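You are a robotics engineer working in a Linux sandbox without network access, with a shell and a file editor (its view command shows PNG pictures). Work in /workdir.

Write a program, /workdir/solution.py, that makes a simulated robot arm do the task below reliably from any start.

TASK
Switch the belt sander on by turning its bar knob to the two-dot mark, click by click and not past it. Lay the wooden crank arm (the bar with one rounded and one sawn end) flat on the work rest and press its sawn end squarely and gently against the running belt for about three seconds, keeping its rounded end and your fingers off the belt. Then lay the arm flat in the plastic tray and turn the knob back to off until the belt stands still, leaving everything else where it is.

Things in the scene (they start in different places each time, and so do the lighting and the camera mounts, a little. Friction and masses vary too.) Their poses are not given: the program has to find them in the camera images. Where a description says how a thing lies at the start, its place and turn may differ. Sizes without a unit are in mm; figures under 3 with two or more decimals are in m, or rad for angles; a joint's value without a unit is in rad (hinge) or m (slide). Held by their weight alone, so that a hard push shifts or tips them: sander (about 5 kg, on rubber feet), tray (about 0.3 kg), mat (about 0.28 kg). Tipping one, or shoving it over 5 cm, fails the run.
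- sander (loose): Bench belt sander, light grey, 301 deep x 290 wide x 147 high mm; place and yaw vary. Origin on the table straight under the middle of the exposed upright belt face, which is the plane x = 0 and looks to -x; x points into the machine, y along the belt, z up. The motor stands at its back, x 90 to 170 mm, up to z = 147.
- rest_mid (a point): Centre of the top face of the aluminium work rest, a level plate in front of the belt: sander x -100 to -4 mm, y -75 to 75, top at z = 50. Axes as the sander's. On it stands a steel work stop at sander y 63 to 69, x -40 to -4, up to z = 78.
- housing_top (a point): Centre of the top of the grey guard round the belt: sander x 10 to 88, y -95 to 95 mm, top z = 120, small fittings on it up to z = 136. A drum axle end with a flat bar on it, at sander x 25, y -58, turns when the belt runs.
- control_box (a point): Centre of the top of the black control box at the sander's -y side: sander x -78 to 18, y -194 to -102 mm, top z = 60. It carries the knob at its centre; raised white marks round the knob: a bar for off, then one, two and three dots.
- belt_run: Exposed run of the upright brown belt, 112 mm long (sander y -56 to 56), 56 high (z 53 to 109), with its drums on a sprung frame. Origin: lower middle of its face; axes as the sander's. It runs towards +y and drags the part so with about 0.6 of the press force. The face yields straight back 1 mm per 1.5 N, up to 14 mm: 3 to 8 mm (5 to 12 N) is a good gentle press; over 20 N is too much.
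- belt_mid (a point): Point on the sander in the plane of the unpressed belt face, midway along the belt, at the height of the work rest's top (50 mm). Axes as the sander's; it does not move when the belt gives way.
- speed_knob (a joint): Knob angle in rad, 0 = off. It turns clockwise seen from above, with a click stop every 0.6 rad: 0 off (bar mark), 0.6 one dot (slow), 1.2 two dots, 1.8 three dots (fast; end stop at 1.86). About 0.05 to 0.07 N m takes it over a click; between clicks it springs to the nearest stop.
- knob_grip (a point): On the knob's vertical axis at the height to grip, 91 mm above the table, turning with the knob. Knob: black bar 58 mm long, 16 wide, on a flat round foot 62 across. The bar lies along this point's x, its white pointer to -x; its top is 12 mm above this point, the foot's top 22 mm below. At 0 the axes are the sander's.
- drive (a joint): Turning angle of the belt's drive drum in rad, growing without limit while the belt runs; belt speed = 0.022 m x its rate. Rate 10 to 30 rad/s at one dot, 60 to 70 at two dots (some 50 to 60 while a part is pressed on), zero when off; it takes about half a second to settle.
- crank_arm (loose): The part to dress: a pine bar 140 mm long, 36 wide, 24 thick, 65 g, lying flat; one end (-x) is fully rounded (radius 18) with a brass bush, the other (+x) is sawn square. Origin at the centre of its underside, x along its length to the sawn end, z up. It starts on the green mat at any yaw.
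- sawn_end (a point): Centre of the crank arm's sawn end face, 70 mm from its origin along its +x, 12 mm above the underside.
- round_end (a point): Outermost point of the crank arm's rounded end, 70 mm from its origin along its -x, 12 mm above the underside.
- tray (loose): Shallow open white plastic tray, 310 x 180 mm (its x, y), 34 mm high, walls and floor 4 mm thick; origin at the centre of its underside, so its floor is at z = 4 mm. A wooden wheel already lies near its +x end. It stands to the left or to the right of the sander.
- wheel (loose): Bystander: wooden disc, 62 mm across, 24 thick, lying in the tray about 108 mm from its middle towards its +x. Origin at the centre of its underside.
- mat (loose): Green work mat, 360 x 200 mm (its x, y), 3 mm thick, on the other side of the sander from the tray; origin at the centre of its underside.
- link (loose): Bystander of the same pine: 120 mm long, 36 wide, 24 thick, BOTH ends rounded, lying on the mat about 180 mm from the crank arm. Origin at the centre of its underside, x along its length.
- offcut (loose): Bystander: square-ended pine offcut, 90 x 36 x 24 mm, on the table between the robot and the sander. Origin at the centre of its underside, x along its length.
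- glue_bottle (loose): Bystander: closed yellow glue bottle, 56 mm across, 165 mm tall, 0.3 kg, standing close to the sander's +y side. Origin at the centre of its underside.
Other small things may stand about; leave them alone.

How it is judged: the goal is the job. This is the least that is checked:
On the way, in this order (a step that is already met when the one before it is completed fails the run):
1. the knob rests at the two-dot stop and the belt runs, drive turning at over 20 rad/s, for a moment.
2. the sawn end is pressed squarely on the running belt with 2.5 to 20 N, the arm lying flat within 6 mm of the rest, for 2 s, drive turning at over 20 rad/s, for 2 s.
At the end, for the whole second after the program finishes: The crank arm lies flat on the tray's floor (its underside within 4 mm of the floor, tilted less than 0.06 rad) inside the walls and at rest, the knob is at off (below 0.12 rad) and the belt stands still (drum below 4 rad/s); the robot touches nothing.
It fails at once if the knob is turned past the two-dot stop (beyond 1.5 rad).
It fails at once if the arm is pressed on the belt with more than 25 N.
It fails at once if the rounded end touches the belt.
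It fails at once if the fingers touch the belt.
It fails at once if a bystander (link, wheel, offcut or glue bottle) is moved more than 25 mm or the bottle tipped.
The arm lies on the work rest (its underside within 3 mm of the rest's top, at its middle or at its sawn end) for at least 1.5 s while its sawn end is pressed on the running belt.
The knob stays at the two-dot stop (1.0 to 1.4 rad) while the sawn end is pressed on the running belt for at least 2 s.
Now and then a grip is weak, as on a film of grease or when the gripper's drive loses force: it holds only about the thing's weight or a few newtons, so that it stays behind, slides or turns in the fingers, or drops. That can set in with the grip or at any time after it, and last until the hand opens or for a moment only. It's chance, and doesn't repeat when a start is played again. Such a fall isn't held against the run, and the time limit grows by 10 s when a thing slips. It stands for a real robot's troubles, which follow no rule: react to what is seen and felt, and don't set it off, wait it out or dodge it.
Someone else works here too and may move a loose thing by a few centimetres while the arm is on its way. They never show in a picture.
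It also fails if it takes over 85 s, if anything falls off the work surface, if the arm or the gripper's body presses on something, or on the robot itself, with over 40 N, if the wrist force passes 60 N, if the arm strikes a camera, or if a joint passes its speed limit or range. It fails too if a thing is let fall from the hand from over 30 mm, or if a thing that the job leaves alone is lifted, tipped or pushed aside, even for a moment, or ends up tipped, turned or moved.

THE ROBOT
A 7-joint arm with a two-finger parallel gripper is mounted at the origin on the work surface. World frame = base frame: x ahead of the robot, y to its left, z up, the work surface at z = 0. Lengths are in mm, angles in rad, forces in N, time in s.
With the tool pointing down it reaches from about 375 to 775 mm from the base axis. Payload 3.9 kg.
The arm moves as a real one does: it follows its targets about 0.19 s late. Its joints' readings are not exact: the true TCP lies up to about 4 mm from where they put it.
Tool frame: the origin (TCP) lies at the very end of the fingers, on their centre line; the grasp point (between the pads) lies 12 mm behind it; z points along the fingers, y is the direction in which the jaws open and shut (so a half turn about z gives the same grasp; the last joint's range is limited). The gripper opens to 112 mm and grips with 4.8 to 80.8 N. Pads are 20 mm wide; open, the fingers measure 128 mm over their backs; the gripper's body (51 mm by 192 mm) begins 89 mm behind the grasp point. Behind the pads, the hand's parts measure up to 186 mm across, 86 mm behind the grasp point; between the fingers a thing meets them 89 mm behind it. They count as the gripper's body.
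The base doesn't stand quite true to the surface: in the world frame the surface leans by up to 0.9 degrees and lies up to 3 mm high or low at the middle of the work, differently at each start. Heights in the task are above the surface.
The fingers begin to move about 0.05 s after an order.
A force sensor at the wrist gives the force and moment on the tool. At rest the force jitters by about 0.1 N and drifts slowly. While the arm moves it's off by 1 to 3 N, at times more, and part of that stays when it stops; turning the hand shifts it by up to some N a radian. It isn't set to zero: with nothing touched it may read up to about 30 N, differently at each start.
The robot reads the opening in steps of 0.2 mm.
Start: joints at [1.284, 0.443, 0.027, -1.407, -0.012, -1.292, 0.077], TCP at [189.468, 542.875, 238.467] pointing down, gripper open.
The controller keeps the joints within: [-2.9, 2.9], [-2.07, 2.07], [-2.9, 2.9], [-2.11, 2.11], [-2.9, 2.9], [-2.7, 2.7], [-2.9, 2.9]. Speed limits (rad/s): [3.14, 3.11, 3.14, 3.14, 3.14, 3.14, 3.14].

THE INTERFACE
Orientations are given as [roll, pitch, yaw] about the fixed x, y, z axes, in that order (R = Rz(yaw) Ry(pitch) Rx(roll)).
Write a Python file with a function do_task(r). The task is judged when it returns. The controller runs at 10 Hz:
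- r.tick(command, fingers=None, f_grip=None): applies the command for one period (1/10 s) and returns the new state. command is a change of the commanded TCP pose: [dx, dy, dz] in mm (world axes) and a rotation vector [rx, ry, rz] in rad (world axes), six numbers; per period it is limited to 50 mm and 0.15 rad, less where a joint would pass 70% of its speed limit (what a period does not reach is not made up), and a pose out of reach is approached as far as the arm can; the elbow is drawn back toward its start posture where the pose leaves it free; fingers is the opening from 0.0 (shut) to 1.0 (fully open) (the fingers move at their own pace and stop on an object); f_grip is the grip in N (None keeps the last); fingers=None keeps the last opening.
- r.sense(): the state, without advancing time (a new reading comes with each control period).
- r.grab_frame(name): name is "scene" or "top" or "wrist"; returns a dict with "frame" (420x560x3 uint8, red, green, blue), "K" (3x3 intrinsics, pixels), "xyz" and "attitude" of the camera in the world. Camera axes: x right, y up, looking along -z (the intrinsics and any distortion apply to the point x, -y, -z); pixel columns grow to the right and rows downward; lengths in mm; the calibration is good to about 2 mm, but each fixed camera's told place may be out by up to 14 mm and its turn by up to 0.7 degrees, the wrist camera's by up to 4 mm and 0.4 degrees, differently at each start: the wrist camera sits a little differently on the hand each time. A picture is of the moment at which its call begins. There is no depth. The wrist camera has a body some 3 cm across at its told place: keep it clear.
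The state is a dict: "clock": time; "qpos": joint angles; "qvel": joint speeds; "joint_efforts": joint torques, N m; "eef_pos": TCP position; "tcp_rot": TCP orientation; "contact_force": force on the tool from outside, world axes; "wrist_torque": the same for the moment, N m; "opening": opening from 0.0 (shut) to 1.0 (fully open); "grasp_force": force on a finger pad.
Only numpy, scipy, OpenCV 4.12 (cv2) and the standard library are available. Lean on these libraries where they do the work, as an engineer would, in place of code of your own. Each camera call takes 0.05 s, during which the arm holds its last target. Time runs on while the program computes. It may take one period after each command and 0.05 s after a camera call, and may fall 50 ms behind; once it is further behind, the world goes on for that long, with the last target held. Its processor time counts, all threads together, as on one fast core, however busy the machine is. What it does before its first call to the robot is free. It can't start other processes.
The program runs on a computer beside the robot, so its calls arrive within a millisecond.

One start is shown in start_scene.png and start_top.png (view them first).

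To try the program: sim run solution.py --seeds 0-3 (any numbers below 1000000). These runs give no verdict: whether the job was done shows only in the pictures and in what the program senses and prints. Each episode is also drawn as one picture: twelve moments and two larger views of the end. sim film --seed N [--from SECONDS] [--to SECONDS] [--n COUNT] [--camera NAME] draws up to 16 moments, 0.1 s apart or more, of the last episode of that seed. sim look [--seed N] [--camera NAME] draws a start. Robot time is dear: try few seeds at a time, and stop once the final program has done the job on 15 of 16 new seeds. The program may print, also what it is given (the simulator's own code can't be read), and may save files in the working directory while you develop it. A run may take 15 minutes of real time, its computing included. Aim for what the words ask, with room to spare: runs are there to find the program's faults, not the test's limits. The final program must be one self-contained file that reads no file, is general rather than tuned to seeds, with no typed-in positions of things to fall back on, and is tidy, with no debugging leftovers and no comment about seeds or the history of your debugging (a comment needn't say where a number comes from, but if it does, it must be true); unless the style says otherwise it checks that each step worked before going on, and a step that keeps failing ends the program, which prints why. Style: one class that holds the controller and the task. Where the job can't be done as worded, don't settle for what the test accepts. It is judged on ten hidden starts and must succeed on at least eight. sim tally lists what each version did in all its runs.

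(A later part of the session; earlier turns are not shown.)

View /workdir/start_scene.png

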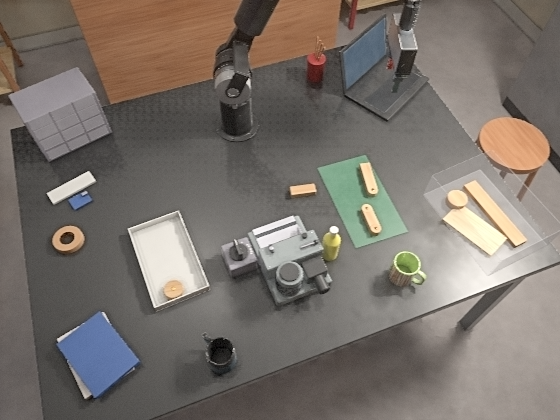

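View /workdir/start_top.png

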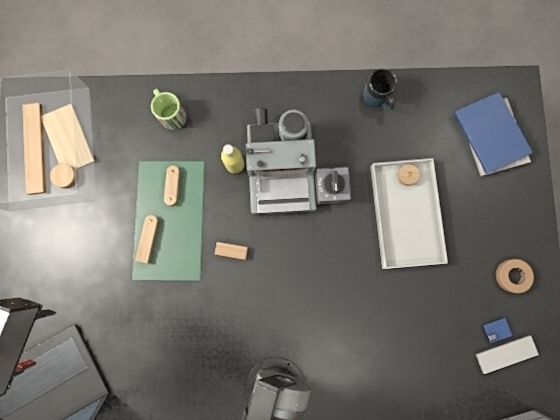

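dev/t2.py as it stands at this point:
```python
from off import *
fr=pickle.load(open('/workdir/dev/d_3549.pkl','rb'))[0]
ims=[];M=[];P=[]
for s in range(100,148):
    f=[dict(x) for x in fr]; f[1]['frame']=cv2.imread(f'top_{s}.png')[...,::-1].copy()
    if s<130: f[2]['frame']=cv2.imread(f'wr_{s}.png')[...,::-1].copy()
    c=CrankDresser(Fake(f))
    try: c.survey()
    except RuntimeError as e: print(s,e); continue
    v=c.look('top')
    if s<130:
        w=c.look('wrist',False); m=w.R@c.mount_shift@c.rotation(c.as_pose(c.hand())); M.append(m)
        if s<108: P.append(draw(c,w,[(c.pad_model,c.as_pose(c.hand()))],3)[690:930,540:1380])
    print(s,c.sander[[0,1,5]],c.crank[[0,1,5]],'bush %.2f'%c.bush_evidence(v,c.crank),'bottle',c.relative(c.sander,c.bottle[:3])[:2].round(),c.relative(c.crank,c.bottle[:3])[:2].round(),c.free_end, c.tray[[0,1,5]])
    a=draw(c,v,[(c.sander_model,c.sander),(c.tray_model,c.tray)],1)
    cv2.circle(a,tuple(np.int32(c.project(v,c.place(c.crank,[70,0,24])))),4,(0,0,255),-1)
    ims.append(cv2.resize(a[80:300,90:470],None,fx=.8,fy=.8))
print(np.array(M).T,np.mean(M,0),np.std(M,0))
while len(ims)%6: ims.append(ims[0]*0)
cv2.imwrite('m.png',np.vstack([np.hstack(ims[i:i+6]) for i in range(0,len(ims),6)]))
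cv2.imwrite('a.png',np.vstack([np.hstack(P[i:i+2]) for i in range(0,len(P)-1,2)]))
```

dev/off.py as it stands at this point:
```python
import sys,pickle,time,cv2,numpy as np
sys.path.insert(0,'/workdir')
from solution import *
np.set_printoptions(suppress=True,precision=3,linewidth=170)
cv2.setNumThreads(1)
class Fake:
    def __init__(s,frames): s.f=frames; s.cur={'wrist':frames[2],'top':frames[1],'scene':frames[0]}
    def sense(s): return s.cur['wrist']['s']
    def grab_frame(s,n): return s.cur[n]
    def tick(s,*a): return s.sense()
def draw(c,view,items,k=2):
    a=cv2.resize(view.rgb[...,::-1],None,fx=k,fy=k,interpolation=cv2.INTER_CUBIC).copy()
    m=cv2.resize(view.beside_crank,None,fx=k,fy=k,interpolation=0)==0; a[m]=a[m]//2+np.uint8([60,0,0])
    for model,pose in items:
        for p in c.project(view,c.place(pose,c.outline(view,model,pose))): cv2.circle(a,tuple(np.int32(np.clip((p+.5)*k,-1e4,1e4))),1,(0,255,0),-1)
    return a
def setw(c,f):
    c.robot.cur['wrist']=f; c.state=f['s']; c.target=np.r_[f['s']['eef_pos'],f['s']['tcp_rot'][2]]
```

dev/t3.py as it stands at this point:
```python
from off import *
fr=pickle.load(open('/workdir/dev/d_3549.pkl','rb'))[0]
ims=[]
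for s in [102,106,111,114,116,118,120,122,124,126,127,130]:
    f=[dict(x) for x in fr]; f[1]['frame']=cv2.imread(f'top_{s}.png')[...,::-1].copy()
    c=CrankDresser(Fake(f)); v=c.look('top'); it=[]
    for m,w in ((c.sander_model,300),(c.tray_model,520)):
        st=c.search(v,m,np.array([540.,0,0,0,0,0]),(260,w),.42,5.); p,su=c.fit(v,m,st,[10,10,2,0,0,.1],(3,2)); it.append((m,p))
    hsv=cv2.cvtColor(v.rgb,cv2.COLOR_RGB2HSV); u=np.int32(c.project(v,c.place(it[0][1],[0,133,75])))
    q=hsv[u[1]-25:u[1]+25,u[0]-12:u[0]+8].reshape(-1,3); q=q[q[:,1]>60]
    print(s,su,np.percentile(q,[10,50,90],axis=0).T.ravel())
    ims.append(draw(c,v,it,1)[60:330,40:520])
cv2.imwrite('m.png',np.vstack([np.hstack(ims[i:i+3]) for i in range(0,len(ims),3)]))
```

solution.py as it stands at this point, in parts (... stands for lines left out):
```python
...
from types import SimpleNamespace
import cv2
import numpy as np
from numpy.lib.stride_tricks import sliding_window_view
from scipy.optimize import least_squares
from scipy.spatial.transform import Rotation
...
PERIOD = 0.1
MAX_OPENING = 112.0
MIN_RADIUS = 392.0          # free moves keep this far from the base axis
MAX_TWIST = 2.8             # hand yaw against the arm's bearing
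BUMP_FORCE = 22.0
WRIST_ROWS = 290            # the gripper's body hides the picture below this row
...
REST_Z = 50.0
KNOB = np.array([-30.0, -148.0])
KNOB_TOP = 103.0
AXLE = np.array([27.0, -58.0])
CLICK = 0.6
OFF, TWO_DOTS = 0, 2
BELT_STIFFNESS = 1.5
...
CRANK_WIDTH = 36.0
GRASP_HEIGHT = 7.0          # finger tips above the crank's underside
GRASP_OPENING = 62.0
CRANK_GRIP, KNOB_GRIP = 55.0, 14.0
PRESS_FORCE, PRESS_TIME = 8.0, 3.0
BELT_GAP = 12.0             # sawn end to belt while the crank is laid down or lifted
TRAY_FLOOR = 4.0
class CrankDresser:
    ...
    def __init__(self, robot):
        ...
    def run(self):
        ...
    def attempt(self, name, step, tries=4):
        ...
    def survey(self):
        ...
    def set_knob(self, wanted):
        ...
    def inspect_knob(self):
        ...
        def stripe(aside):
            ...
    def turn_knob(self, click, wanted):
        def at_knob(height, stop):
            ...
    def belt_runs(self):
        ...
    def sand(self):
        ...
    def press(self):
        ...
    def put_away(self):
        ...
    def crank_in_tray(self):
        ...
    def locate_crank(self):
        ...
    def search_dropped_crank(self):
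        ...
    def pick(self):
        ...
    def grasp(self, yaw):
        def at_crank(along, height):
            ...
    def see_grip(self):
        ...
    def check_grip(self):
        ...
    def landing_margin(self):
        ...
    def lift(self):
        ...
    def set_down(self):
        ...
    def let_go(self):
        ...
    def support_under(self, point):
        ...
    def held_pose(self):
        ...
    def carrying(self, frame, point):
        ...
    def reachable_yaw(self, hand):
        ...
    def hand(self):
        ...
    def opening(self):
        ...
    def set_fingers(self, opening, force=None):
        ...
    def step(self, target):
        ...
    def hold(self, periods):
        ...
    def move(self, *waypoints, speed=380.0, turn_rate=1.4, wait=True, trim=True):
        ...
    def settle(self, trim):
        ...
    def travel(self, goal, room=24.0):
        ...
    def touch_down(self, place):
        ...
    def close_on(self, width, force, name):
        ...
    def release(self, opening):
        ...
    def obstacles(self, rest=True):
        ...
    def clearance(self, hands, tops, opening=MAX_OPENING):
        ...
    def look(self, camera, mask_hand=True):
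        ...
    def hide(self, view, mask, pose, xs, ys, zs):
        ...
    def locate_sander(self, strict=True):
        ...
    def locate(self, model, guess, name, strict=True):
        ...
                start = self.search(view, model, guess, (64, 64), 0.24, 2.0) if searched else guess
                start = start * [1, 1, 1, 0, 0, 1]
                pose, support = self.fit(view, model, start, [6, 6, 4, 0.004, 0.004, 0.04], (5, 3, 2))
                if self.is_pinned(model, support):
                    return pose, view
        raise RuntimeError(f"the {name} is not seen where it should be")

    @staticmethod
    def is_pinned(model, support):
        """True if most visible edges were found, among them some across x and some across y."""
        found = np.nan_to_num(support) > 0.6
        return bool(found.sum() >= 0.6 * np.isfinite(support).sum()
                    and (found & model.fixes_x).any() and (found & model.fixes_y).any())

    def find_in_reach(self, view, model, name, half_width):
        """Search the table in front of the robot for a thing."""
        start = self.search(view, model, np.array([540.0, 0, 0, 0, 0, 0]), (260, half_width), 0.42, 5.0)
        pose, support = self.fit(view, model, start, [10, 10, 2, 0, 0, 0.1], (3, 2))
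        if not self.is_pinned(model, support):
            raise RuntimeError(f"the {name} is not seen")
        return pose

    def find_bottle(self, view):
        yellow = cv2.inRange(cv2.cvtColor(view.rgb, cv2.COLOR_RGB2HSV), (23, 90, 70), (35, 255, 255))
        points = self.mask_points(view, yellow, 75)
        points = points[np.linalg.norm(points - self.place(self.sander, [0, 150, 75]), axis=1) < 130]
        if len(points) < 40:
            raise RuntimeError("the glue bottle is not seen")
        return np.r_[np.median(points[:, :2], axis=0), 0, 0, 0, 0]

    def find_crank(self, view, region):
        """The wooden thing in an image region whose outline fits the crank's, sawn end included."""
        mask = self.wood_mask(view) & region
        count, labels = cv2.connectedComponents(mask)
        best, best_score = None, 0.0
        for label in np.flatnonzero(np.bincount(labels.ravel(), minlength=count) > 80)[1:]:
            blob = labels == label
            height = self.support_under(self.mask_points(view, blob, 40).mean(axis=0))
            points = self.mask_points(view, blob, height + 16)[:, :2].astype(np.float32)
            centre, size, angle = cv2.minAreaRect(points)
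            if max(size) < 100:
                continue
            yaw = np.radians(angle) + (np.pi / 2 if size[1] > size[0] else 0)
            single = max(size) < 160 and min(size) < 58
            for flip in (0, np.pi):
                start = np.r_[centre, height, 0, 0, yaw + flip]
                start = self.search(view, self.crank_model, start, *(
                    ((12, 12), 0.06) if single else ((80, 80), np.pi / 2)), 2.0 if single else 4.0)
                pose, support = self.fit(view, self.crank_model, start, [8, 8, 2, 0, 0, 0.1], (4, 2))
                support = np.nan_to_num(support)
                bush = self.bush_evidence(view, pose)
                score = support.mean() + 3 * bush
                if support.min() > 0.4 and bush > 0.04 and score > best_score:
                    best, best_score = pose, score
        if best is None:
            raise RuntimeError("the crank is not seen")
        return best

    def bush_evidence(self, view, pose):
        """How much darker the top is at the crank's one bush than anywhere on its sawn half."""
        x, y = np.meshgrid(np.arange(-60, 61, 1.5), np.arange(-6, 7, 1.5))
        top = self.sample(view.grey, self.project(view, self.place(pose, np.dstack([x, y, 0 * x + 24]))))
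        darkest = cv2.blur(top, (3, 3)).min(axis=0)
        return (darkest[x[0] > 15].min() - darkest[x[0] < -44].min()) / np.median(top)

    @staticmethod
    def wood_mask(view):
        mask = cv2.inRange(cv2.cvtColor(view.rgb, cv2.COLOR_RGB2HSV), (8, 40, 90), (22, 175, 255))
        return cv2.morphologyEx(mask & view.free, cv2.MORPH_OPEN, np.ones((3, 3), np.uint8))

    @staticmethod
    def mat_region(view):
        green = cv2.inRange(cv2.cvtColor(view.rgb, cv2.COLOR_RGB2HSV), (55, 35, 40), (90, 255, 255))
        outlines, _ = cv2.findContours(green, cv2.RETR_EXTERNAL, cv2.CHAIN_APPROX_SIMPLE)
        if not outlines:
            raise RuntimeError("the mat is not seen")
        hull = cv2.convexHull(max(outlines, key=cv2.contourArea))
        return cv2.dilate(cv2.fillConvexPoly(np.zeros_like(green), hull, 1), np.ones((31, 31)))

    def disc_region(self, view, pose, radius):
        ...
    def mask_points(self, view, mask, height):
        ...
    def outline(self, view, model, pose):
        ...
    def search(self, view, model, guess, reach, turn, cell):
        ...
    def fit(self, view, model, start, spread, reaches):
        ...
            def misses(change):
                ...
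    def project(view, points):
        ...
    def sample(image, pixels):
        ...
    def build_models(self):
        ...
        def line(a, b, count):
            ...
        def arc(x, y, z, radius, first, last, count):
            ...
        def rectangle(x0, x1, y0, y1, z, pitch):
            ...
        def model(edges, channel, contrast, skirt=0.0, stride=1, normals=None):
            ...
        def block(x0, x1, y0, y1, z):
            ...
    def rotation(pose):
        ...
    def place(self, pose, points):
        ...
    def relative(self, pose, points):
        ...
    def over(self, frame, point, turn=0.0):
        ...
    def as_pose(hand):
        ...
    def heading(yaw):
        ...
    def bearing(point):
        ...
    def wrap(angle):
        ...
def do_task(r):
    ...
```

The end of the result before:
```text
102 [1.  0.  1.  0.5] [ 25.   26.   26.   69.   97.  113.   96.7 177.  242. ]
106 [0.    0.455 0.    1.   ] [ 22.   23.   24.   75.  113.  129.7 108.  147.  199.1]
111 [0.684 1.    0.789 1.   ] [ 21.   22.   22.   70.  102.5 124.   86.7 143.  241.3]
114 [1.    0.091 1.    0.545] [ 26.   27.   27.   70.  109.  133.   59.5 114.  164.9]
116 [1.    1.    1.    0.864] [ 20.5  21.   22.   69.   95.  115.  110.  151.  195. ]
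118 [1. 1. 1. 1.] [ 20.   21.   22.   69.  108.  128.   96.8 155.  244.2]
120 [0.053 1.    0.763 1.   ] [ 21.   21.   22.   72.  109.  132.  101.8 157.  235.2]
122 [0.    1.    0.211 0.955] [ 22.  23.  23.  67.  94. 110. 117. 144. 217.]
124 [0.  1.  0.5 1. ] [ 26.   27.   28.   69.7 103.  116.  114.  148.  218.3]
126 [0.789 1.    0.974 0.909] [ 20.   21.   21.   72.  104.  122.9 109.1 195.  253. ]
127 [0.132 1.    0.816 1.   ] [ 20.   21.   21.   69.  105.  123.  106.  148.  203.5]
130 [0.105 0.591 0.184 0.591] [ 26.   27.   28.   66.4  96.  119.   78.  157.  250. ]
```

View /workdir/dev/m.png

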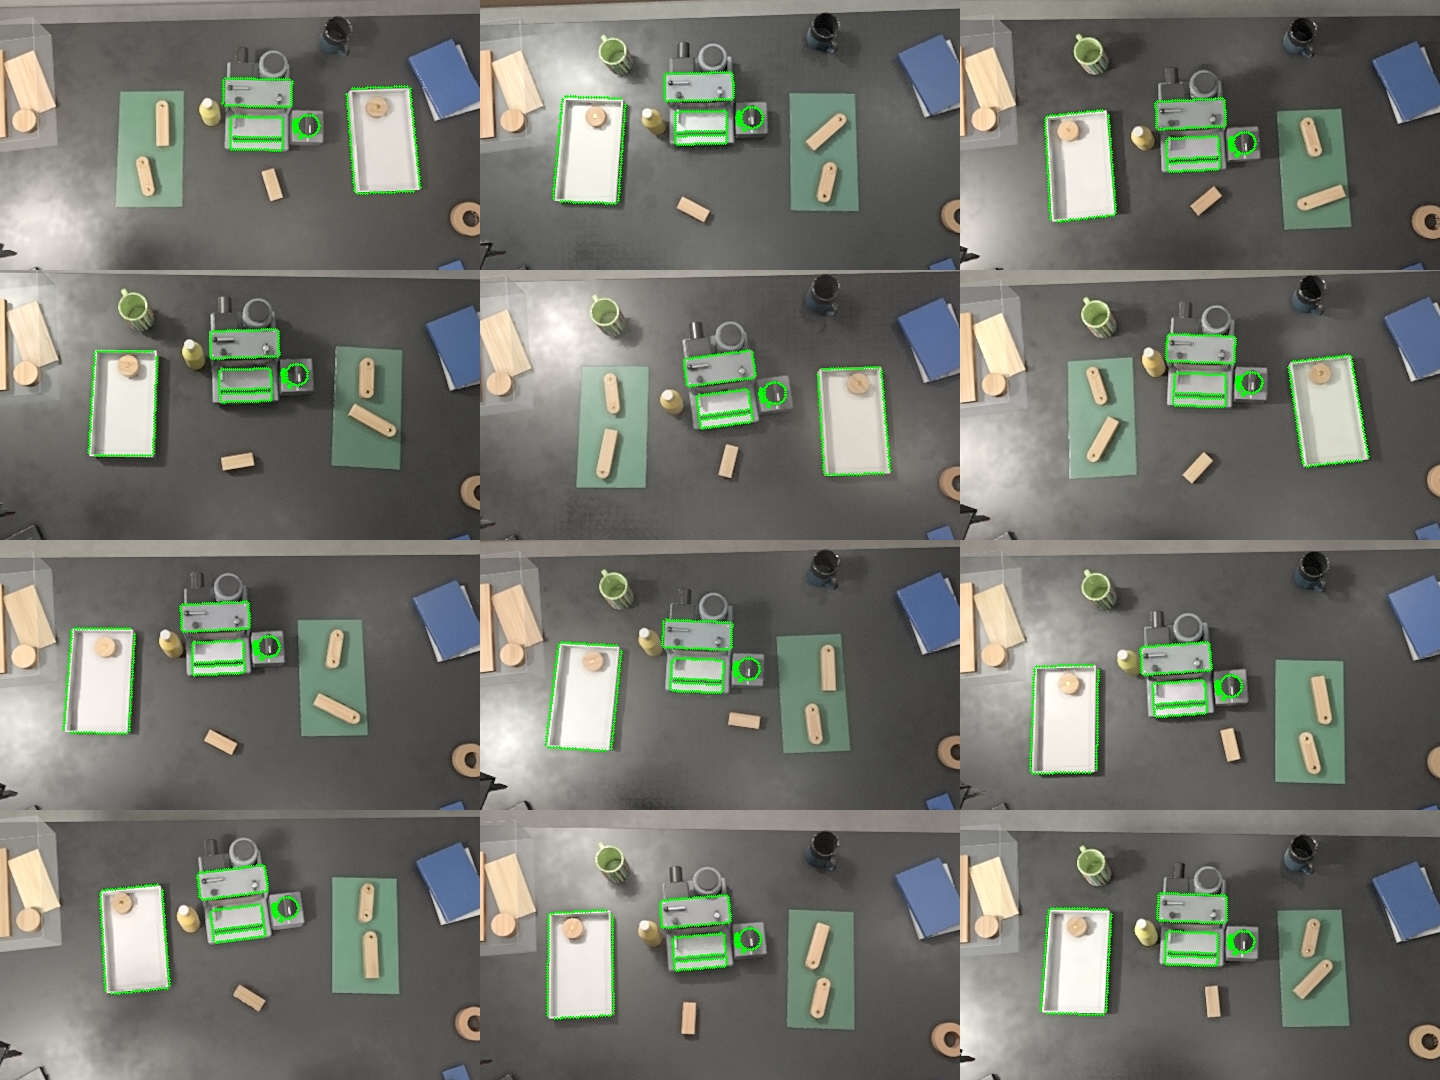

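```bash
cd /workdir; python3 - <<'E'
s=open('solution.py').read()
s=s.replace('''[10, 10, 2, 0, 0, 0.1], (3, 2))
        if not self.is_pinned(model, support):
            raise RuntimeError(f"the {name} is not seen")
        return pose''','''[10, 10, 10, 0, 0, 0.1], (3, 2))
        if np.nan_to_num(support).mean() < 0.4:
            raise RuntimeError(f"the {name} is not seen")
        return np.r_[view.place + (pose[:3] - view.place) * view.place[2] / (view.place[2] - pose[2]),
                     pose[3:]]''')
s=s.replace("(23, 90, 70), (35, 255, 255))","(18, 70, 70), (36, 255, 255))")
s=s.replace("[0, 150, 75]), axis=1) < 130]","[0, 150, 75]), axis=1) < 115]")
open('solution.py','w').write(s)
E
cd dev; sed -i "s|^    print(s,c.sander.*|    h=cv2.cvtColor(v.rgb,cv2.COLOR_RGB2HSV); q=c.sample(h,c.project(v,c.place(c.crank,[[[x,y,24] for x in range(-40,60,5) for y in (-8,0,8)]])))[0]; g=c.sample(h,c.project(v,c.place(c.crank,[[[x,y,0] for x in range(-20,20,5) for y in (-40,40)]])))[0]; print(s,c.sander[[0,1,5]].round(2),np.percentile(q,[5,95],axis=0).T.ravel().round(),np.median(g,0),'bush %.2f'%c.bush_evidence(v,c.crank),'bottle',c.relative(c.sander,c.bottle[:3])[:2].round(),c.relative(c.crank,c.bottle[:3])[:2].round(),c.free_end)|" t2.py; python3 t2.py
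```

View /workdir/dev/m.png

```text
100 [632.7   38.18  -0.1 ] [ 17.  18.  74.  86. 193. 207.] [ 66.   51.  142.5] bush 0.29 bottle [-43. 131.] [520. -47.] -1.0
101 [ 642.22 -115.17   -0.  ] [ 16.  17.  70.  75. 239. 249.] [ 66.  39. 170.] bush 0.13 bottle [ 34. 137.] [314. 185.] -1.0
102 [622.19 -75.57  -0.04] [ 16.  17.  74.  82. 236. 246.] [ 65.   51.5 162. ] bush 0.25 bottle [ -5. 137.] [ -5. 145.] -1.0
103 [540.49 -74.02   0.09] [ 17.  18.  82.  87. 205. 212.] [ 67.   56.  126.5] bush 0.41 bottle [-56. 139.] [-468.   96.] -1.0
104 [574.7   -0.35  -0.11] [ 17.  17.  75.  81. 218. 227.] [ 68.   54.5 149. ] bush 0.26 bottle [ 34. 138.] [-536.    2.] -1.0
105 [525.07 -73.31  -0.03] [ 14.  15.  73.  81. 242. 255.] [ 67.   42.  164.5] bush 0.20 bottle [ 12. 136.] [  60. -195.] -1.0
106 [640.89  30.05   0.01] [ 15.  16.  77.  81. 221. 226.] [ 72.  56. 137.] bush 0.38 bottle [-42. 129.] [ 372. -336.] -1.0
107 [615.95 -55.63   0.04] [ 16.  17.  75.  82. 190. 225.] [ 67.   53.5 127.5] bush 0.31 bottle [  3. 129.] [  55. -283.] -1.0
108 [622.52 -15.98  -0.08] [ 17.  18.  67.  75. 231. 243.] [ 69.   29.5 177. ] bush 0.17 bottle [-25. 136.] [-241.   90.] -1.0
109 [650.29  -7.3   -0.08] [ 16.  17.  71.  78. 220. 234.] [ 70.5  60.  143.5] bush 0.41 bottle [ 30. 133.] [-529.  -36.] -1.0
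110 [547.38 -58.2   -0.01] [ 15.  16.  76.  81. 212. 215.] [ 68.  58. 126.] bush 0.32 bottle [ 46. 132.] [281. 382.] -1.0
111 [562.7   -2.77   0.03] [ 16.  17.  77.  86. 201. 218.] [ 67.5  59.5 133. ] bush 0.33 bottle [-10. 136.] [-425.  318.] -1.0
112 [682.12 -60.82  -0.14] [ 14.  15.  84.  91. 208. 224.] [ 66.   48.  129.5] bush 0.26 bottle [  2. 133.] [-209.  524.] -1.0
113 [505.19 -68.1    0.02] [ 18.  18.  63.  69. 234. 239.] [ 69.  48. 175.] bush 0.25 bottle [ 48. 135.] [-215.  -93.] -1.0
114 [676.82 -39.77   0.02] [ 17.  18.  77.  91. 199. 212.] [ 68.   57.  118.5] bush 0.46 bottle [ 31. 144.] [540. 114.] -1.0
115 [548.18  -4.75   0.08] [ 18.  19.  67.  73. 219. 230.] [ 61.   32.5 172.5] bush 0.19 bottle [ 40. 135.] [184. -79.] -1.0
116 [606.9  -30.81   0.12] [ 17.  18.  63.  68. 227. 235.] [ 69.  47. 164.] bush 0.30 bottle [-25. 142.] [ 165. -175.] -1.0
117 [558.59 -27.77  -0.04] [ 16.  17.  67.  76. 234. 243.] [ 66.   51.5 151.5] bush 0.17 bottle [ 27. 131.] [-167.  264.] -1.0
118 [663.05 -26.89  -0.05] [ 17.  18.  72.  77. 233. 236.] [ 67.   47.5 147. ] bush 0.29 bottle [ 13. 130.] [261. -45.] -1.0
119 [622.82  38.76  -0.09] [ 18.  18.  71.  78. 212. 221.] [ 71.   60.  149.5] bush 0.35 bottle [ 36. 131.] [ 367. -345.] -1.0
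120 [670.08  39.88   0.03] [ 16.  17.  80.  87. 215. 227.] [ 69.   56.5 140. ] bush 0.35 bottle [-18. 129.] [506.  64.] -1.0
121 [561.23 -47.34   0.02] [ 15.  17.  66.  78. 242. 253.] [ 62.5  47.  136.5] bush 0.24 bottle [-28. 132.] [  95. -269.] -1.0
122 [617.61  37.66  -0.06] [ 16.  17.  67.  78. 201. 215.] [ 64.5  49.5 120.5] bush 0.34 bottle [ 28. 135.] [ -55. -518.] -1.0
123 [614.85 -90.49  -0.09] [ 16.  18.  64.  73. 236. 243.] [ 69.   50.5 158.5] bush 0.17 bottle [ 10. 137.] [-314.  -86.] -1.0
124 [550.52  37.77   0.06] [ 16.  17.  76.  83. 218. 224.] [ 67.5  64.  135. ] bush 0.48 bottle [ 52. 129.] [167. 534.] -1.0
125 [603.42 -62.63  -0.07] [ 16.  18.  65.  74. 231. 236.] [ 64.   35.5 171.5] bush 0.13 bottle [  7. 139.] [195. -76.] -1.0
126 [682.53 -13.22   0.11] [ 17.  17.  75.  85. 204. 223.] [ 69.   61.  146.5] bush 0.34 bottle [-36. 135.] [ -86. -528.] -1.0
127 [598.9   38.1    0.07] [ 15.  15.  77.  81. 226. 235.] [ 64.5  48.  135. ] bush 0.35 bottle [  2. 129.] [-123.  464.] -1.0
128 [578.72   3.03  -0.03] [ 16.  18.  76.  90. 180. 201.] [ 68.   43.5 118.5] bush 0.09 bottle [-18. 135.] [-387. -357.] -1.0
129 [ 555.59 -102.19    0.11] [ 18.  19.  62.  70. 236. 248.] [ 71.   55.  164.5] bush 0.23 bottle [-41. 133.] [ 198. -115.] -1.0
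130 [607.68  -4.03  -0.05] [ 16.  17.  75.  82. 196. 203.] [ 68.  59. 123.] bush 0.29 bottle [-20. 125.] [ 260. -422.] -1.0
131 [555.23   9.46  -0.1 ] [ 14.  15.  81.  92. 206. 224.] [ 66.   51.5 129.5] bush 0.30 bottle [ 31. 128.] [-475.  110.] -1.0
132 [561.25  24.31   0.1 ] [ 17.  18.  77.  80. 219. 229.] [ 65.   52.5 122.5] bush 0.43 bottle [-42. 136.] [-54. 507.] -1.0
133 [612.06 -10.97   0.02] [ 17.  18.  72.  80. 243. 253.] [ 67.   50.5 177. ] bush 0.25 bottle [-47. 134.] [-165.   60.] -1.0
134 [543.64 -33.37   0.06] [ 16.  17.  75.  79. 209. 229.] [ 67.  56. 155.] bush 0.35 bottle [  1. 135.] [470. 160.] -1.0
135 [551.45 -29.86   0.11] [ 14.  15.  74.  83. 226. 236.] [ 71.   49.  144.5] bush 0.26 bottle [-15. 134.] [-356. -320.] -1.0
136 [627.85 -88.04  -0.04] [ 18.  18.  69.  74. 231. 238.] [ 66.5  56.  152. ] bush 0.31 bottle [ 22. 139.] [ 73. 181.] -1.0
137 [665.74  -8.23   0.03] [ 16.  17.  75.  84. 215. 228.] [ 70.  61. 141.] bush 0.37 bottle [-53. 126.] [ 415. -280.] -1.0
138 [633.07 -51.54   0.11] [ 17.  18.  70.  76. 236. 252.] [ 64.5  49.5 147.5] bush 0.32 bottle [-42. 133.] [   6. -222.] -1.0
139 [549.54  41.57  -0.14] [ 16.  18.  66.  77. 239. 255.] [ 67.  51. 175.] bush 0.22 bottle [-44. 134.] [-132. -176.] -1.0
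140 [588.65  43.1   -0.08] [ 15.  17.  71.  84. 201. 216.] [ 71.   57.  141.5] bush 0.31 bottle [-25. 130.] [428. 302.] -1.0
141 [ 644.3  -109.48   -0.09] [ 16.  18.  72.  78. 233. 240.] [ 69.   60.  165.5] bush 0.29 bottle [ 16. 133.] [193. -15.] -1.0
142 [557.95  -9.01   0.11] [ 15.  16.  80.  88. 183. 198.] [ 65.   49.5 126. ] bush 0.29 bottle [ -1. 137.] [-451. -225.] -1.0
143 [653.22 -70.72   0.04] [ 15.  15.  77.  81. 234. 247.] [ 67.   50.5 143. ] bush 0.27 bottle [ 39. 137.] [ 143. -189.] -1.0
144 the crank is not seen
145 [ 487.95 -120.85   -0.07] [ 19.  20.  60.  70. 229. 239.] [ 70.   42.5 176. ] bush 0.14 bottle [ 31. 145.] [212. -48.] -1.0
146 [544.69 -24.87  -0.06] [ 16.  17.  69.  75. 244. 249.] [ 68.   53.  164.5] bush 0.31 bottle [-14. 129.] [-219.  -46.] -1.0
147 [646.46  73.67   0.01] [ 16.  17.  74.  81. 224. 230.] [ 70.   61.  128.5] bush 0.31 bottle [-56. 128.] [ 45. 544.] -1.0
[[ 2.356  1.346 -1.968  1.244  1.403 -1.243 -0.528 -0.44   2.403 -1.311  1.887  0.626 -1.05  -3.856  1.182 -2.209 -3.614 -1.973 -0.619  4.126 -1.005 -2.733  0.904
   0.116  1.456 -0.508  0.44   0.816 -2.885  1.389]
 [-1.232 -0.224 -1.113  1.216 -1.463  2.847 -0.252  0.004 -1.079  3.159 -0.581 -0.167  1.526  0.1   -0.65  -0.961 -2.637 -0.399 -2.059 -0.112 -2.656  1.659 -0.14
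  -0.895  0.17   0.737 -2.016 -1.946  1.343 -2.594]
 [-1.055 -1.259  2.64  -0.46  -1.402 -0.78  -1.155  1.293  1.885 -0.927 -2.204 -1.124 -0.915 -0.738  2.261  3.547  0.731  2.803  0.852 -2.924  0.589 -1.696  1.856
  -0.944 -0.948 -0.355 -0.103  2.214 -0.455  0.765]] [-0.142 -0.347  0.066] [1.889 1.473 1.601]
```

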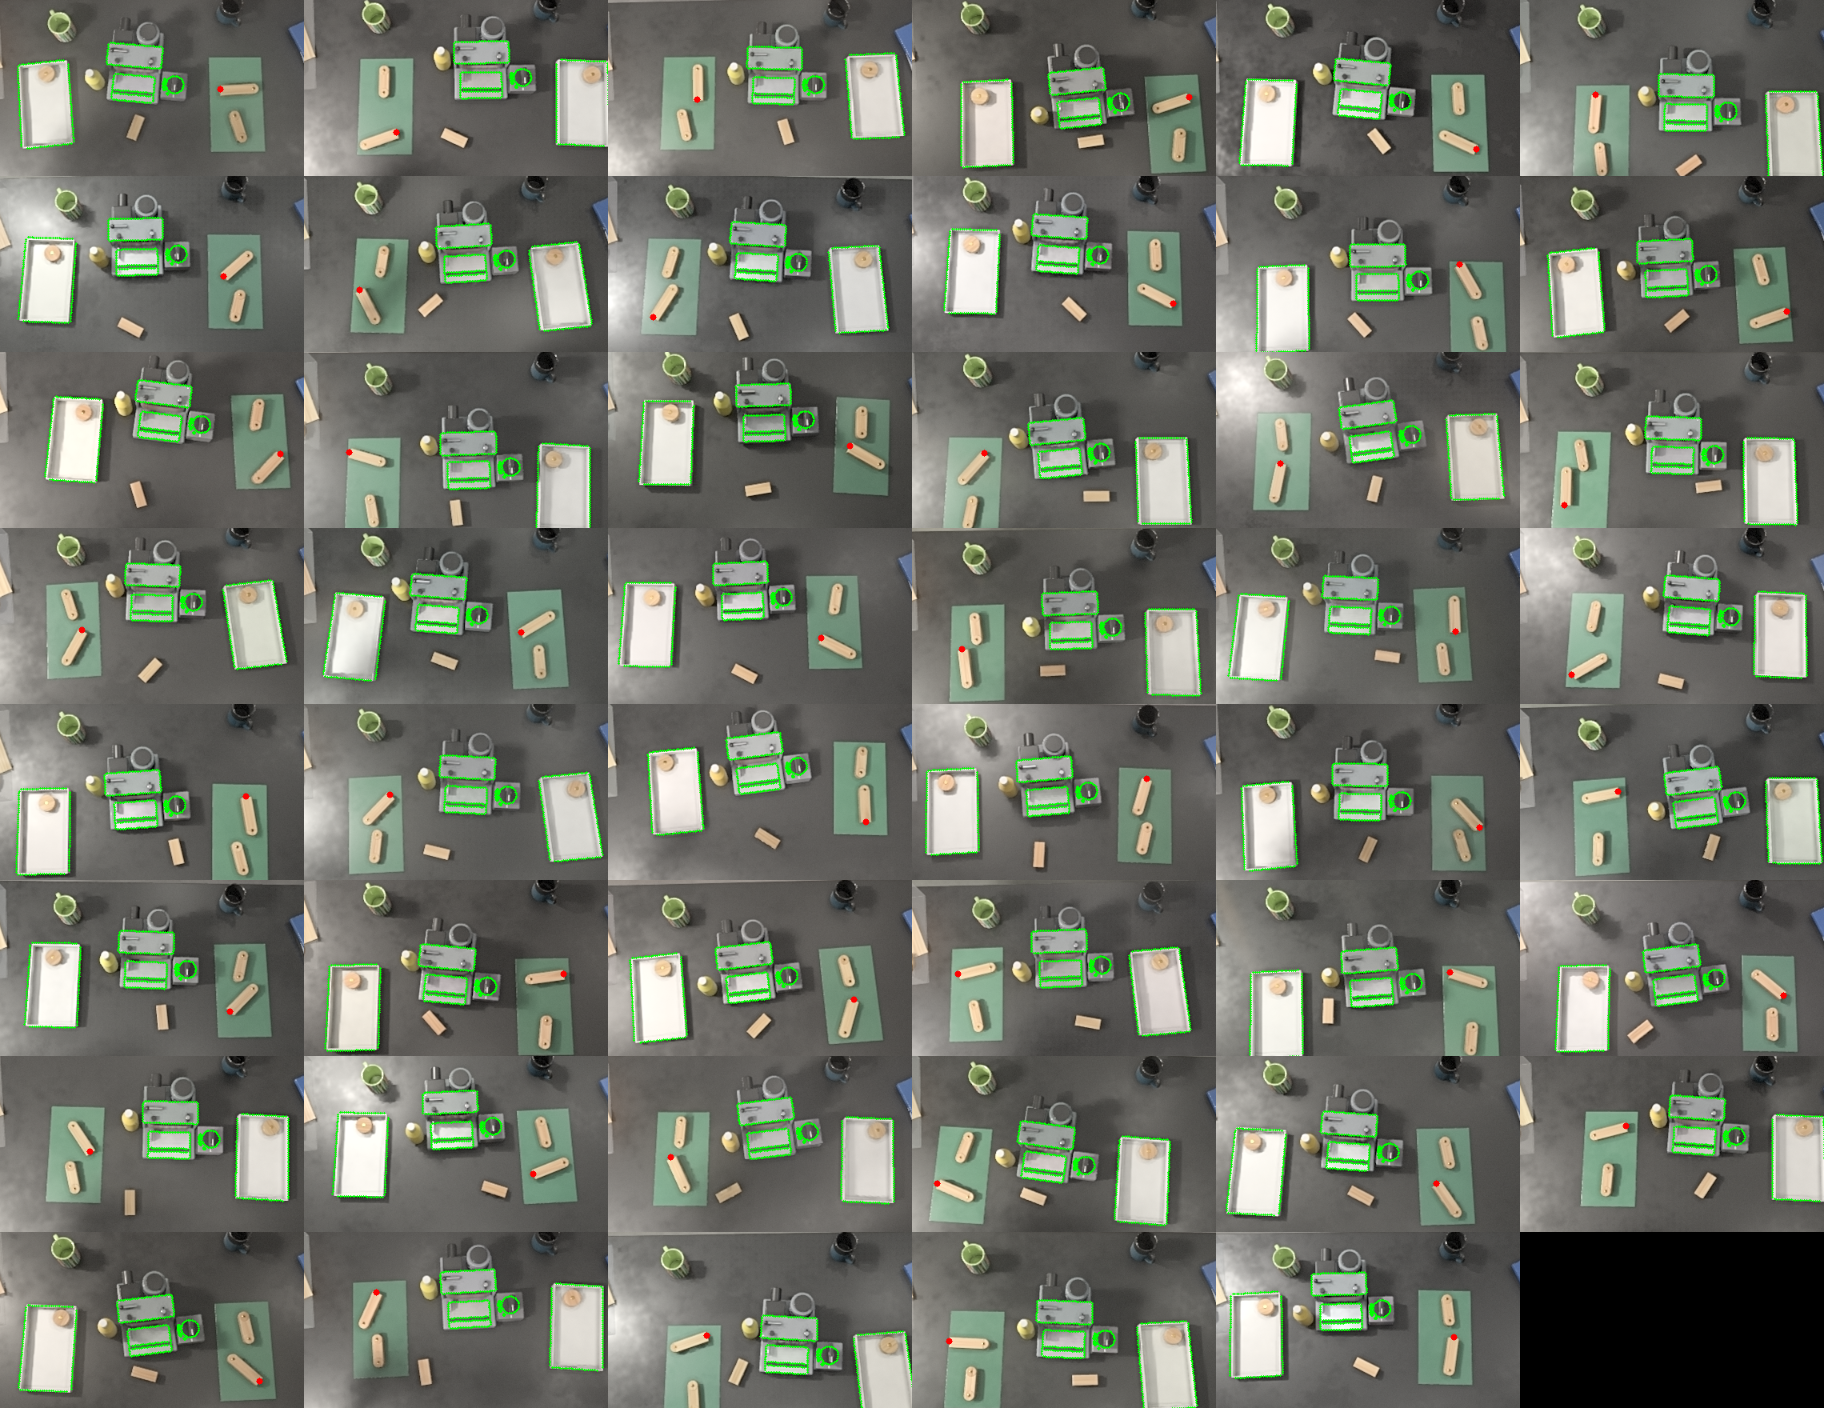

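```bash
cd /workdir/dev; sed -i 's/(55, 35, 40), (90, 255, 255)/(50, 24, 60), (88, 255, 255)/' ../solution.py; cat > t3.py <<'E'
from off import *
fr=pickle.load(open('/workdir/dev/d_3549.pkl','rb'))[0]
ims=[]
for s in [144,108,128,115]:
    f=[dict(x) for x in fr]; f[1]['frame']=cv2.imread(f'top_{s}.png')[...,::-1].copy()
    c=CrankDresser(Fake(f)); v=c.look('top')
    ob=c.bush_evidence; c.bush_evidence=lambda v,p:(print(s,p,ob(v,p)),ob(v,p))[1]
    of=c.fit
    def fit(*a):
        r=of(*a)
        if a[1] is c.crank_model: print('   ',r[1])
        return r
    c.fit=fit
    try: c.survey()
    except RuntimeError as e: print(e)
    a=v.rgb[...,::-1].copy(); a[c.mat_region(v)==0]//=2; a[c.wood_mask(v)>0,0]=255; ims.append(a)
cv2.imwrite('m.png',np.vstack([np.hstack(ims[i:i+2]) for i in range(0,len(ims),2)]))
E
python3 t3.py
```

View /workdir/dev/m.png

```text
    [1. 1. 1. 1.]
144 [505.363 359.046   3.026   0.      0.      0.93 ] -0.06842336
    [1. 1. 1. 1.]
144 [506.806 361.038   2.867   0.      0.      4.072] 0.067685224
    [0.875 0.958 1.    0.   ]
144 [358.865 349.861   2.815   0.      0.      0.141] 0.17057319
    [0.917 0.917 1.    0.   ]
144 [380.761 353.177   2.877   0.      0.      3.285] -0.006790615
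    [1. 1. 1. 0.]
108 [609.649 305.979   2.941   0.      0.      2.871] 0.18066348
    [0.958 1.    1.    0.   ]
108 [588.825 311.484   2.816   0.      0.      6.013] 0.033801463
    [1. 1. 1. 1.]
108 [452.197 326.063   2.849   0.      0.      2.58 ] 0.16829392
    [1.    0.958 1.    1.   ]
108 [451.511 326.477   2.904   0.      0.      5.721] -0.17588432
    [1. 1. 1. 1.]
128 [ 498.693 -385.41     2.89     0.       0.       0.698] -0.08572008
    [1. 1. 1. 1.]
128 [ 500.908 -383.588    2.783    0.       0.       3.844] 0.08662914
    [0.958 0.833 1.    0.   ]
128 [ 373.421 -366.152    2.89     0.       0.       0.258] 0.1339398
    [0.875 0.958 1.    0.   ]
128 [ 398.506 -359.358    2.89     0.       0.       3.392] 0.0446586
    [0.958 1.    1.    1.   ]
115 [487.209 311.29    2.935   0.      0.      2.433] -0.19585961
    [1. 1. 1. 1.]
115 [486.746 311.601   2.889   0.      0.      5.583] 0.18579927
    [0.958 0.958 1.    0.   ]
115 [337.123 314.754   2.839   0.      0.      2.963] -0.019082151
    [0.958 0.958 1.    0.   ]
115 [316.171 318.669   2.865   0.      0.      6.096] 0.14643356
```

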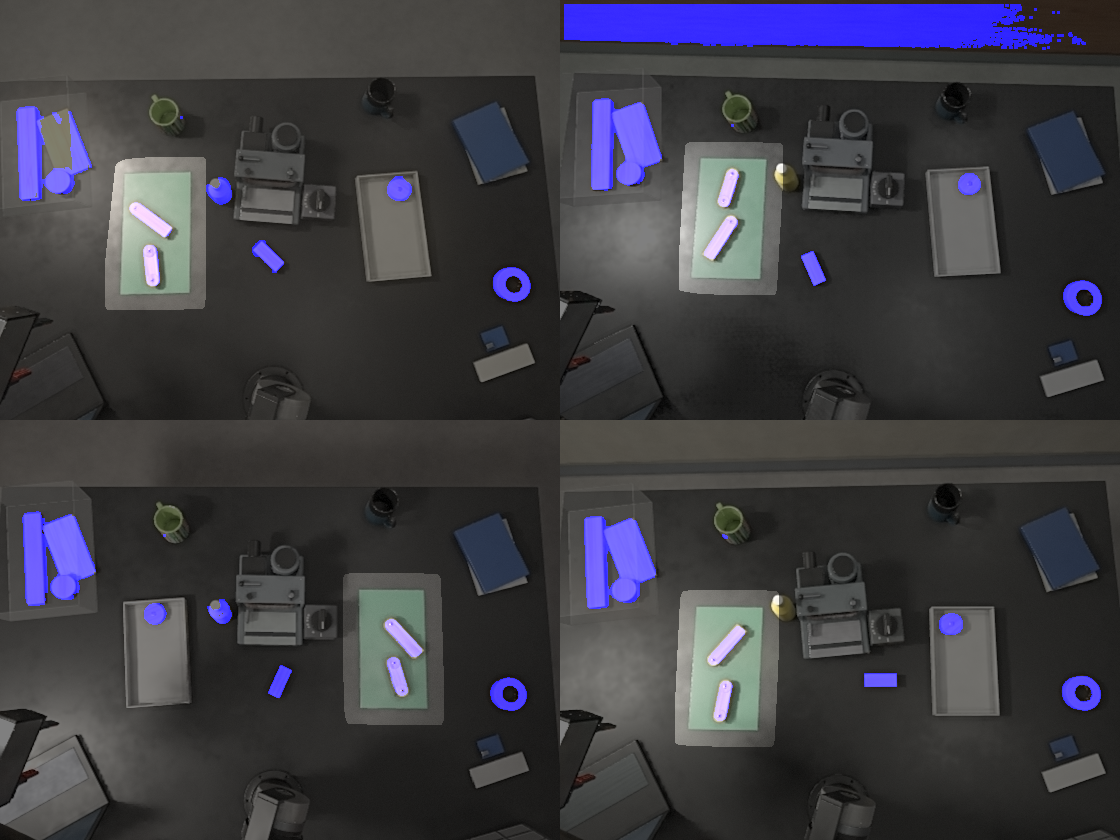

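```bash
cd /workdir; python3 - <<'E'
s=open('solution.py').read()
a=s.index('    def bush_evidence'); b=s.index('    @staticmethod\n    def wood_mask')
s=s[:a]+'''    def bush_evidence(self, view, pose):
        """How much more of a dark spot the top shows at the crank's bush than at its sawn end."""
        x, y = np.meshgrid(np.arange(-66, 67, 1.5), np.arange(-6, 7, 1.5))
        top = self.sample(view.grey, self.project(view, self.place(pose, np.dstack([x, y, 0 * x + 24]))))
        spots = cv2.morphologyEx(cv2.blur(top, (3, 3)), cv2.MORPH_BLACKHAT, np.ones((1, 13)))
        return (spots[np.abs(x + 52) < 7].max() - spots[np.abs(x - 52) < 7].max()) / np.median(top)

'''+s[b:]
s=s.replace('''                bush = self.bush_evidence(view, pose)
                score = support.mean() + 3 * bush
                if support.min() > 0.4 and bush > 0.04 and score > best_score:''','''                score = support.mean() + 3 * self.bush_evidence(view, pose)
                if support.min() > 0.4 and score > best_score:''')
open('solution.py','w').write(s)
E
cat > dev/tail.py <<'E'

import pickle
np.set_printoptions(suppress=True,precision=2,linewidth=200)
class Rec:
    def __init__(s,r): s.r=r; s.log=[]; s.frames=[]; s.c=None
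    def sense(s): return s.r.sense()
    def tick(s,c,*a):
        st=s.r.tick(c,*a); s.log.append((s.c.target.copy(),np.array(c),a,st)); return st
    def grab_frame(s,n):
        f=s.r.grab_frame(n); f['name']=n; f['s']=s.c.state; f['grip']=s.c.grip; f['mount']=s.c.mount_shift.copy(); s.frames.append(f); return f
def do_task(r):
    rec=Rec(r); c=CrankDresser(rec); rec.c=c; ev=[]
    tag='%d'%(abs(c.state['contact_force'][0])*1000)
    def wrap(n):
        f=getattr(c,n)
        def g(*a,**k):
            t=c.state['clock']
            try: out=f(*a,**k)
            except RuntimeError as e:
                ev.append(f'{t:5.1f}-{c.state["clock"]:5.1f} {n} RAISED {e}'); raise
            if n=='fit':
                name=[k for k,v in vars(c).items() if v is a[1]][0]
                rec.frames[-1].setdefault('fits',[]).append((name,out[0]))
                ev.append(f'{t:5.1f}   #{len(rec.frames)-1} fit {name} {out[0][:3]} {out[0][5]:.3f} {out[1].round(1)}')
            else: ev.append(f'{t:5.1f}-{c.state["clock"]:5.1f} {n} {out if not isinstance(out,SimpleNamespace) else ""} hand {c.hand()} gf {c.state["grasp_force"]:.0f} op {c.opening():.1f}')
            return out
        setattr(c,n,g)
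    for n in 'fit move see_grip touch_down close_on belt_runs inspect_knob press'.split(): wrap(n)
    if 'hook' in globals(): hook(c,rec)
    try: c.run()
    finally:
        pickle.dump((rec.frames,rec.log),open(f'/workdir/dev/r_{tag}.pkl','wb')); open(f'/workdir/dev/r_{tag}.txt','w').write('\n'.join(ev)+'\n'); print('tag',tag,'end',c.state['clock'])
E
cat > dev/go.sh <<'E'
cd /workdir; cat solution.py dev/tail.py $2 > dev/run.py; sim run dev/run.py --seeds $1
E
(cd dev; python3 t2.py | cut -c1-200 | grep -o 'bush [-0-9.]*\|not seen' | sort | head -5); bash dev/go.sh 0; cat dev/r_3549.txt
```

```text
bush 0.10
bush 0.14
bush 0.15
bush 0.15
bush 0.15
seed 0: ran (59.8 s, 0.1 s of it while the program computed)
  peaks (forces smoothed over 0.04 s; joint_speed as a share of its limit): {'wrist_N': 42.37, 'joint_speed': 0.38}
  printed:
      0.0 s  survey: done
     12.4 s  switch on: done
     33.5 s  sand: the press force did not hold steady
    pressed with 7.3 N, belt drag 2.2 N
     40.2 s  sand: done
     48.2 s  put away: done
     58.5 s  switch off: done
    Job done.
    tag 3549 end 58.45
seed 0 drawn, picture: /workdir/pics/film_6_0.png
1 run
  0.0   #0 fit pad_model [189.14 540.66 238.48] 1.235 [1. 1. 1. 1. 1. 1.]
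  0.0   #1 fit sander_model [636.06 -33.8    2.88] -0.128 [1.  1.  1.  1.  0.9 0.9 0.9 1.  1.  1.  0.6 0.6 0.5 0.9 1.  0.9 1.  0.8 0.5 0.9]
  0.0   #1 fit tray_model [ 525.5  -377.69    6.81] 0.035 [1. 1. 1. 1.]
  0.0   #1 fit crank_model [646.73 311.52   2.97] 2.805 [1. 1. 1. 0.]
  0.0   #1 fit crank_model [626.91 318.2    2.84] 5.953 [1. 1. 1. 0.]
  0.0   #1 fit crank_model [485.89 372.97   2.78] 0.016 [1. 1. 1. 1.]
  0.0   #1 fit crank_model [486.8  372.99   2.82] 3.157 [1.  1.  1.  0.9]
  0.3-  3.8 move None hand [ 589.61 -161.11  162.17   -0.13] gf 0 op 99.9
  3.8   #2 fit sander_model [636.49 -34.01   3.23] -0.165 [0.4 0.1 0.  0.  0.4 0.1 0.3 0.  0.2 0.  0.3 0.8 0.6 0.7 0.1 0.2 0.1 0.1 0.1 0. ]
  3.8   #2 fit sander_model [625.98 -29.44   4.6 ] -0.096 [1.  0.9 1.  0.8 1.  0.5 0.  1.  1.  1.  1.  0.9 0.4 0.8 1.  1.  1.  0.9 0.9 1. ]
  0.0-  3.8 inspect_knob 0 hand [ 589.61 -161.11  162.17   -0.13] gf 0 op 99.9
  4.0-  5.0 move None hand [ 582.29 -173.5   124.93   -0.1 ] gf 0 op 72.0
  5.0   #3 fit sander_model [625.74 -29.62   4.83] -0.096 [1.  0.7 nan 1.  1.  0.5 0.2 nan 1.  1.  1.  0.9 0.3 0.7 1.  1.  nan 1.  1.  1. ]
  5.0-  6.0 move None hand [ 582.38 -173.9    86.52   -0.1 ] gf 0 op 72.0
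  6.0-  6.7 close_on None hand [ 581.64 -174.91   84.53   -0.1 ] gf 14 op 15.9
  6.7-  8.0 move None hand [ 581.14 -173.72   86.29   -0.7 ] gf 14 op 15.9
  8.0-  9.3 move None hand [ 582.37 -173.19   86.12   -1.29] gf 14 op 15.9
  9.8- 10.1 move None hand [ 579.98 -173.46  102.55   -1.3 ] gf 0 op 72.0
 10.2- 11.9 move None hand [ 585.03 -159.91  172.28   -0.1 ] gf 0 op 99.9
 11.9   #4 fit sander_model [625.99 -29.75   4.57] -0.098 [1.  0.9 0.8 0.8 1.  0.2 0.1 1.  1.  1.  0.5 0.8 0.4 0.8 1.  1.  1.  0.8 1.  1. ]
 10.1- 11.9 inspect_knob 2 hand [ 585.03 -159.91  172.28   -0.1 ] gf 0 op 99.9
 11.9- 12.4 belt_runs True hand [ 584.24 -159.37  172.3    -0.1 ] gf 0 op 99.9
 12.6- 14.9 move None hand [464.61 376.41 133.66   0.02] gf 0 op 112.0
 14.9   #9 fit crank_model [469.73 368.78  11.32] 0.050 [1. 1. 1. 1.]
 14.9   #9 fit crank_model [471.28 368.74   9.75] 3.190 [1.  1.  0.4 0.7]
 15.1- 15.9 move None hand [471.15 368.46  60.1    0.05] gf 0 op 62.0
 15.9   #10 fit crank_model [469.63 368.59  12.09] 0.047 [ 1.  1.  1. nan]
 15.9- 16.9 move None hand [469.66 368.82  20.1    0.05] gf 0 op 62.0
 16.9- 17.4 close_on None hand [469.08 368.28  19.4    0.05] gf 55 op 35.5
 17.4   #11 fit crank_model [469.72 367.75  11.25] 0.049 [ 1.  1.  1. nan]
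 17.4- 17.4 see_grip [ 0.61 -0.55 -8.15  0.  ] hand [469.08 368.28  19.4    0.05] gf 55 op 35.5
 17.4- 18.2 move None hand [469.69 368.82  47.11   0.05] gf 55 op 35.5
 18.2   #12 fit crank_model [470.19 368.06  37.65] 0.050 [ 1.  1.  1. nan]
 18.2- 18.2 see_grip [ 0.46 -0.79 -9.46  0.  ] hand [469.69 368.82  47.11   0.05] gf 55 op 35.5
 18.2- 20.6 move None hand [500.65 -18.31 101.68  -0.1 ] gf 55 op 35.5
 20.6   #13 fit sander_model [628.07 -29.16   3.03] -0.100 [nan nan nan 0.7 0.9 0.9 0.4 1.  1.  0.  0.6 0.5 0.3 0.6 1.  1.  1.  1.  1.  1. ]
 20.6   #14 fit crank_model [500.74 -19.07  91.46] -0.100 [ 1.  1.  1. nan]
 20.6- 20.6 see_grip [  0.17  -0.74 -10.22   0.  ] hand [500.65 -18.31 101.68  -0.1 ] gf 55 op 35.5
 20.6- 21.6 move None hand [545.53 -20.76  66.71  -0.1 ] gf 55 op 35.5
 21.6   #15 fit sander_model [628.05 -29.8    3.59] -0.101 [nan nan 0.  0.9 1.  0.9 0.5 nan 0.  1.  nan 0.2 0.1 nan 1.  1.  1.  1.  1.  1. ]
 21.6   #16 fit crank_model [546.02 -21.14  59.34] -0.095 [ 1.  1.  1. nan]
 21.6- 21.6 see_grip [ 0.53 -0.33 -7.38  0.01] hand [545.53 -20.76  66.71  -0.1 ] gf 55 op 35.5
 21.6- 22.9 touch_down None hand [547.08 -21.11  63.28  -0.1 ] gf 55 op 35.5
 22.9   #17 fit crank_model [547.36 -21.3   56.51] -0.097 [1.  0.9 1.  nan]
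 22.9- 22.9 see_grip [ 0.3  -0.16 -6.76  0.  ] hand [547.08 -21.11  63.28  -0.1 ] gf 55 op 35.5
 33.0- 33.5 move None hand [552.13 -22.68  63.23  -0.1 ] gf 55 op 35.5
 22.9- 33.5 press RAISED the press force did not hold steady
 33.6   #18 fit sander_model [627.94 -30.32   3.03] -0.101 [nan nan 1.  1.  0.9 0.9 0.4 nan 0.  1.  nan 0.2 0.3 nan 1.  1.  1.  1.  1.  1. ]
 33.6   #19 fit crank_model [552.14 -22.8   56.68] -0.101 [1.  0.9 1.  nan]
 33.6- 33.6 see_grip [ 0.57 -0.05 -6.54  0.  ] hand [551.57 -22.7   63.22  -0.1 ] gf 55 op 35.5
 33.6- 35.2 move None hand [543.2  -20.98  68.5   -0.1 ] gf 55 op 35.5
 35.2   #20 fit sander_model [628.12 -29.76   3.77] -0.101 [1.  nan 0.  1.  0.9 1.  0.4 nan 0.  1.  nan 0.2 0.2 nan 1.  1.  1.  1.  1.  1. ]
 35.2   #21 fit crank_model [544.59 -21.36  60.63] -0.095 [ 1.  1.  1. nan]
 35.2- 35.2 see_grip [ 1.42 -0.24 -7.87  0.01] hand [543.2  -20.98  68.5   -0.1 ] gf 55 op 35.5
 35.2- 35.8 touch_down None hand [548.96 -20.98  63.34  -0.1 ] gf 55 op 35.5
 35.8   #22 fit crank_model [549.32 -21.17  56.72] -0.098 [ 1.  1.  1. nan]
 35.8- 35.8 see_grip [ 0.38 -0.15 -6.63  0.  ] hand [548.96 -20.98  63.34  -0.1 ] gf 55 op 35.5
 39.5- 40.2 move None hand [555.06 -23.42  63.34  -0.1 ] gf 55 op 35.5
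 35.8- 40.2 press None hand [555.06 -23.42  63.34  -0.1 ] gf 55 op 35.5
 40.2- 41.5 move None hand [548.58 -21.52  97.09  -0.1 ] gf 55 op 35.5
 41.5   #23 fit crank_model [548.82 -21.81  89.82] -0.098 [ 1.  1.  1. nan]
 41.5- 41.5 see_grip [ 0.27 -0.26 -7.28  0.  ] hand [548.58 -21.52  97.09  -0.1 ] gf 55 op 35.5
 41.5- 43.9 move None hand [ 516.26 -375.23  123.59    0.04] gf 55 op 35.5
 43.9   #24 fit tray_model [ 522.7  -377.19    1.43] 0.058 [ 1.  1.  1. nan]
 43.9   #25 fit crank_model [ 516.39 -375.74  114.62] 0.041 [ 1.  1.  1. nan]
 43.9- 43.9 see_grip [ 0.12 -0.52 -8.97  0.01] hand [ 516.26 -375.23  123.59    0.04] gf 55 op 35.5
 43.9- 45.3 move None hand [ 470.99 -380.27   19.49    0.06] gf 55 op 35.5
 45.3- 46.7 touch_down None hand [ 470.43 -380.33   14.21    0.06] gf 55 op 35.5
 47.0- 47.3 move None hand [ 466.12 -377.15   25.4     0.06] gf 0 op 62.0
 47.4- 48.2 move None hand [ 459.51 -380.82  131.15    0.06] gf 0 op 112.0
 48.2   #26 fit crank_model [ 470.71 -379.59    6.16] 0.057 [1. 1. 1. 1.]
 48.2   #26 fit crank_model [ 472.99 -379.41    6.62] 3.198 [1.  1.  0.5 0.6]
 48.4- 50.0 move None hand [ 584.75 -160.21  169.73   -0.1 ] gf 0 op 99.9
 50.0   #27 fit sander_model [625.89 -29.61   4.54] -0.097 [1.  0.9 0.8 0.9 1.  0.1 0.1 1.  1.  1.  0.6 0.8 0.5 0.8 1.  1.  1.  1.  1.  1. ]
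 48.2- 50.0 inspect_knob 2 hand [ 584.75 -160.21  169.73   -0.1 ] gf 0 op 99.9
 50.1- 52.0 move None hand [ 582.44 -173.43  123.82   -1.3 ] gf 0 op 72.0
 52.0   #28 fit sander_model [625.31 -28.85   4.16] -0.085 [1.  nan nan nan nan nan nan nan nan nan 0.9 0.3 0.5 0.7 0.9 0.4 0.1 0.8 0.9 1. ]
 52.0- 53.0 move None hand [ 583.16 -173.86   85.56   -1.28] gf 0 op 72.0
 53.0- 53.8 close_on None hand [ 582.26 -173.6    83.11   -1.29] gf 14 op 15.9
 53.8- 55.0 move None hand [ 581.47 -174.1    84.93   -0.69] gf 14 op 15.9
 55.0- 56.4 move None hand [ 581.29 -175.22   85.35   -0.09] gf 14 op 16.1
 56.9- 57.1 move None hand [ 582.36 -173.43  100.43   -0.09] gf 0 op 72.0
 57.2- 58.0 move None hand [ 584.42 -159.05  169.47   -0.08] gf 0 op 99.9
 58.0   #29 fit sander_model [626.   -29.73   4.64] -0.098 [1.  0.9 0.8 0.9 1.  0.5 0.2 1.  1.  1.  1.  0.8 0.3 0.8 1.  1.  1.  1.  1.  1. ]
 57.1- 58.0 inspect_knob 0 hand [ 584.42 -159.05  169.47   -0.08] gf 0 op 99.9
 58.0- 58.5 belt_runs False hand [ 584.58 -159.    170.57   -0.09] gf 0 op 99.9
```

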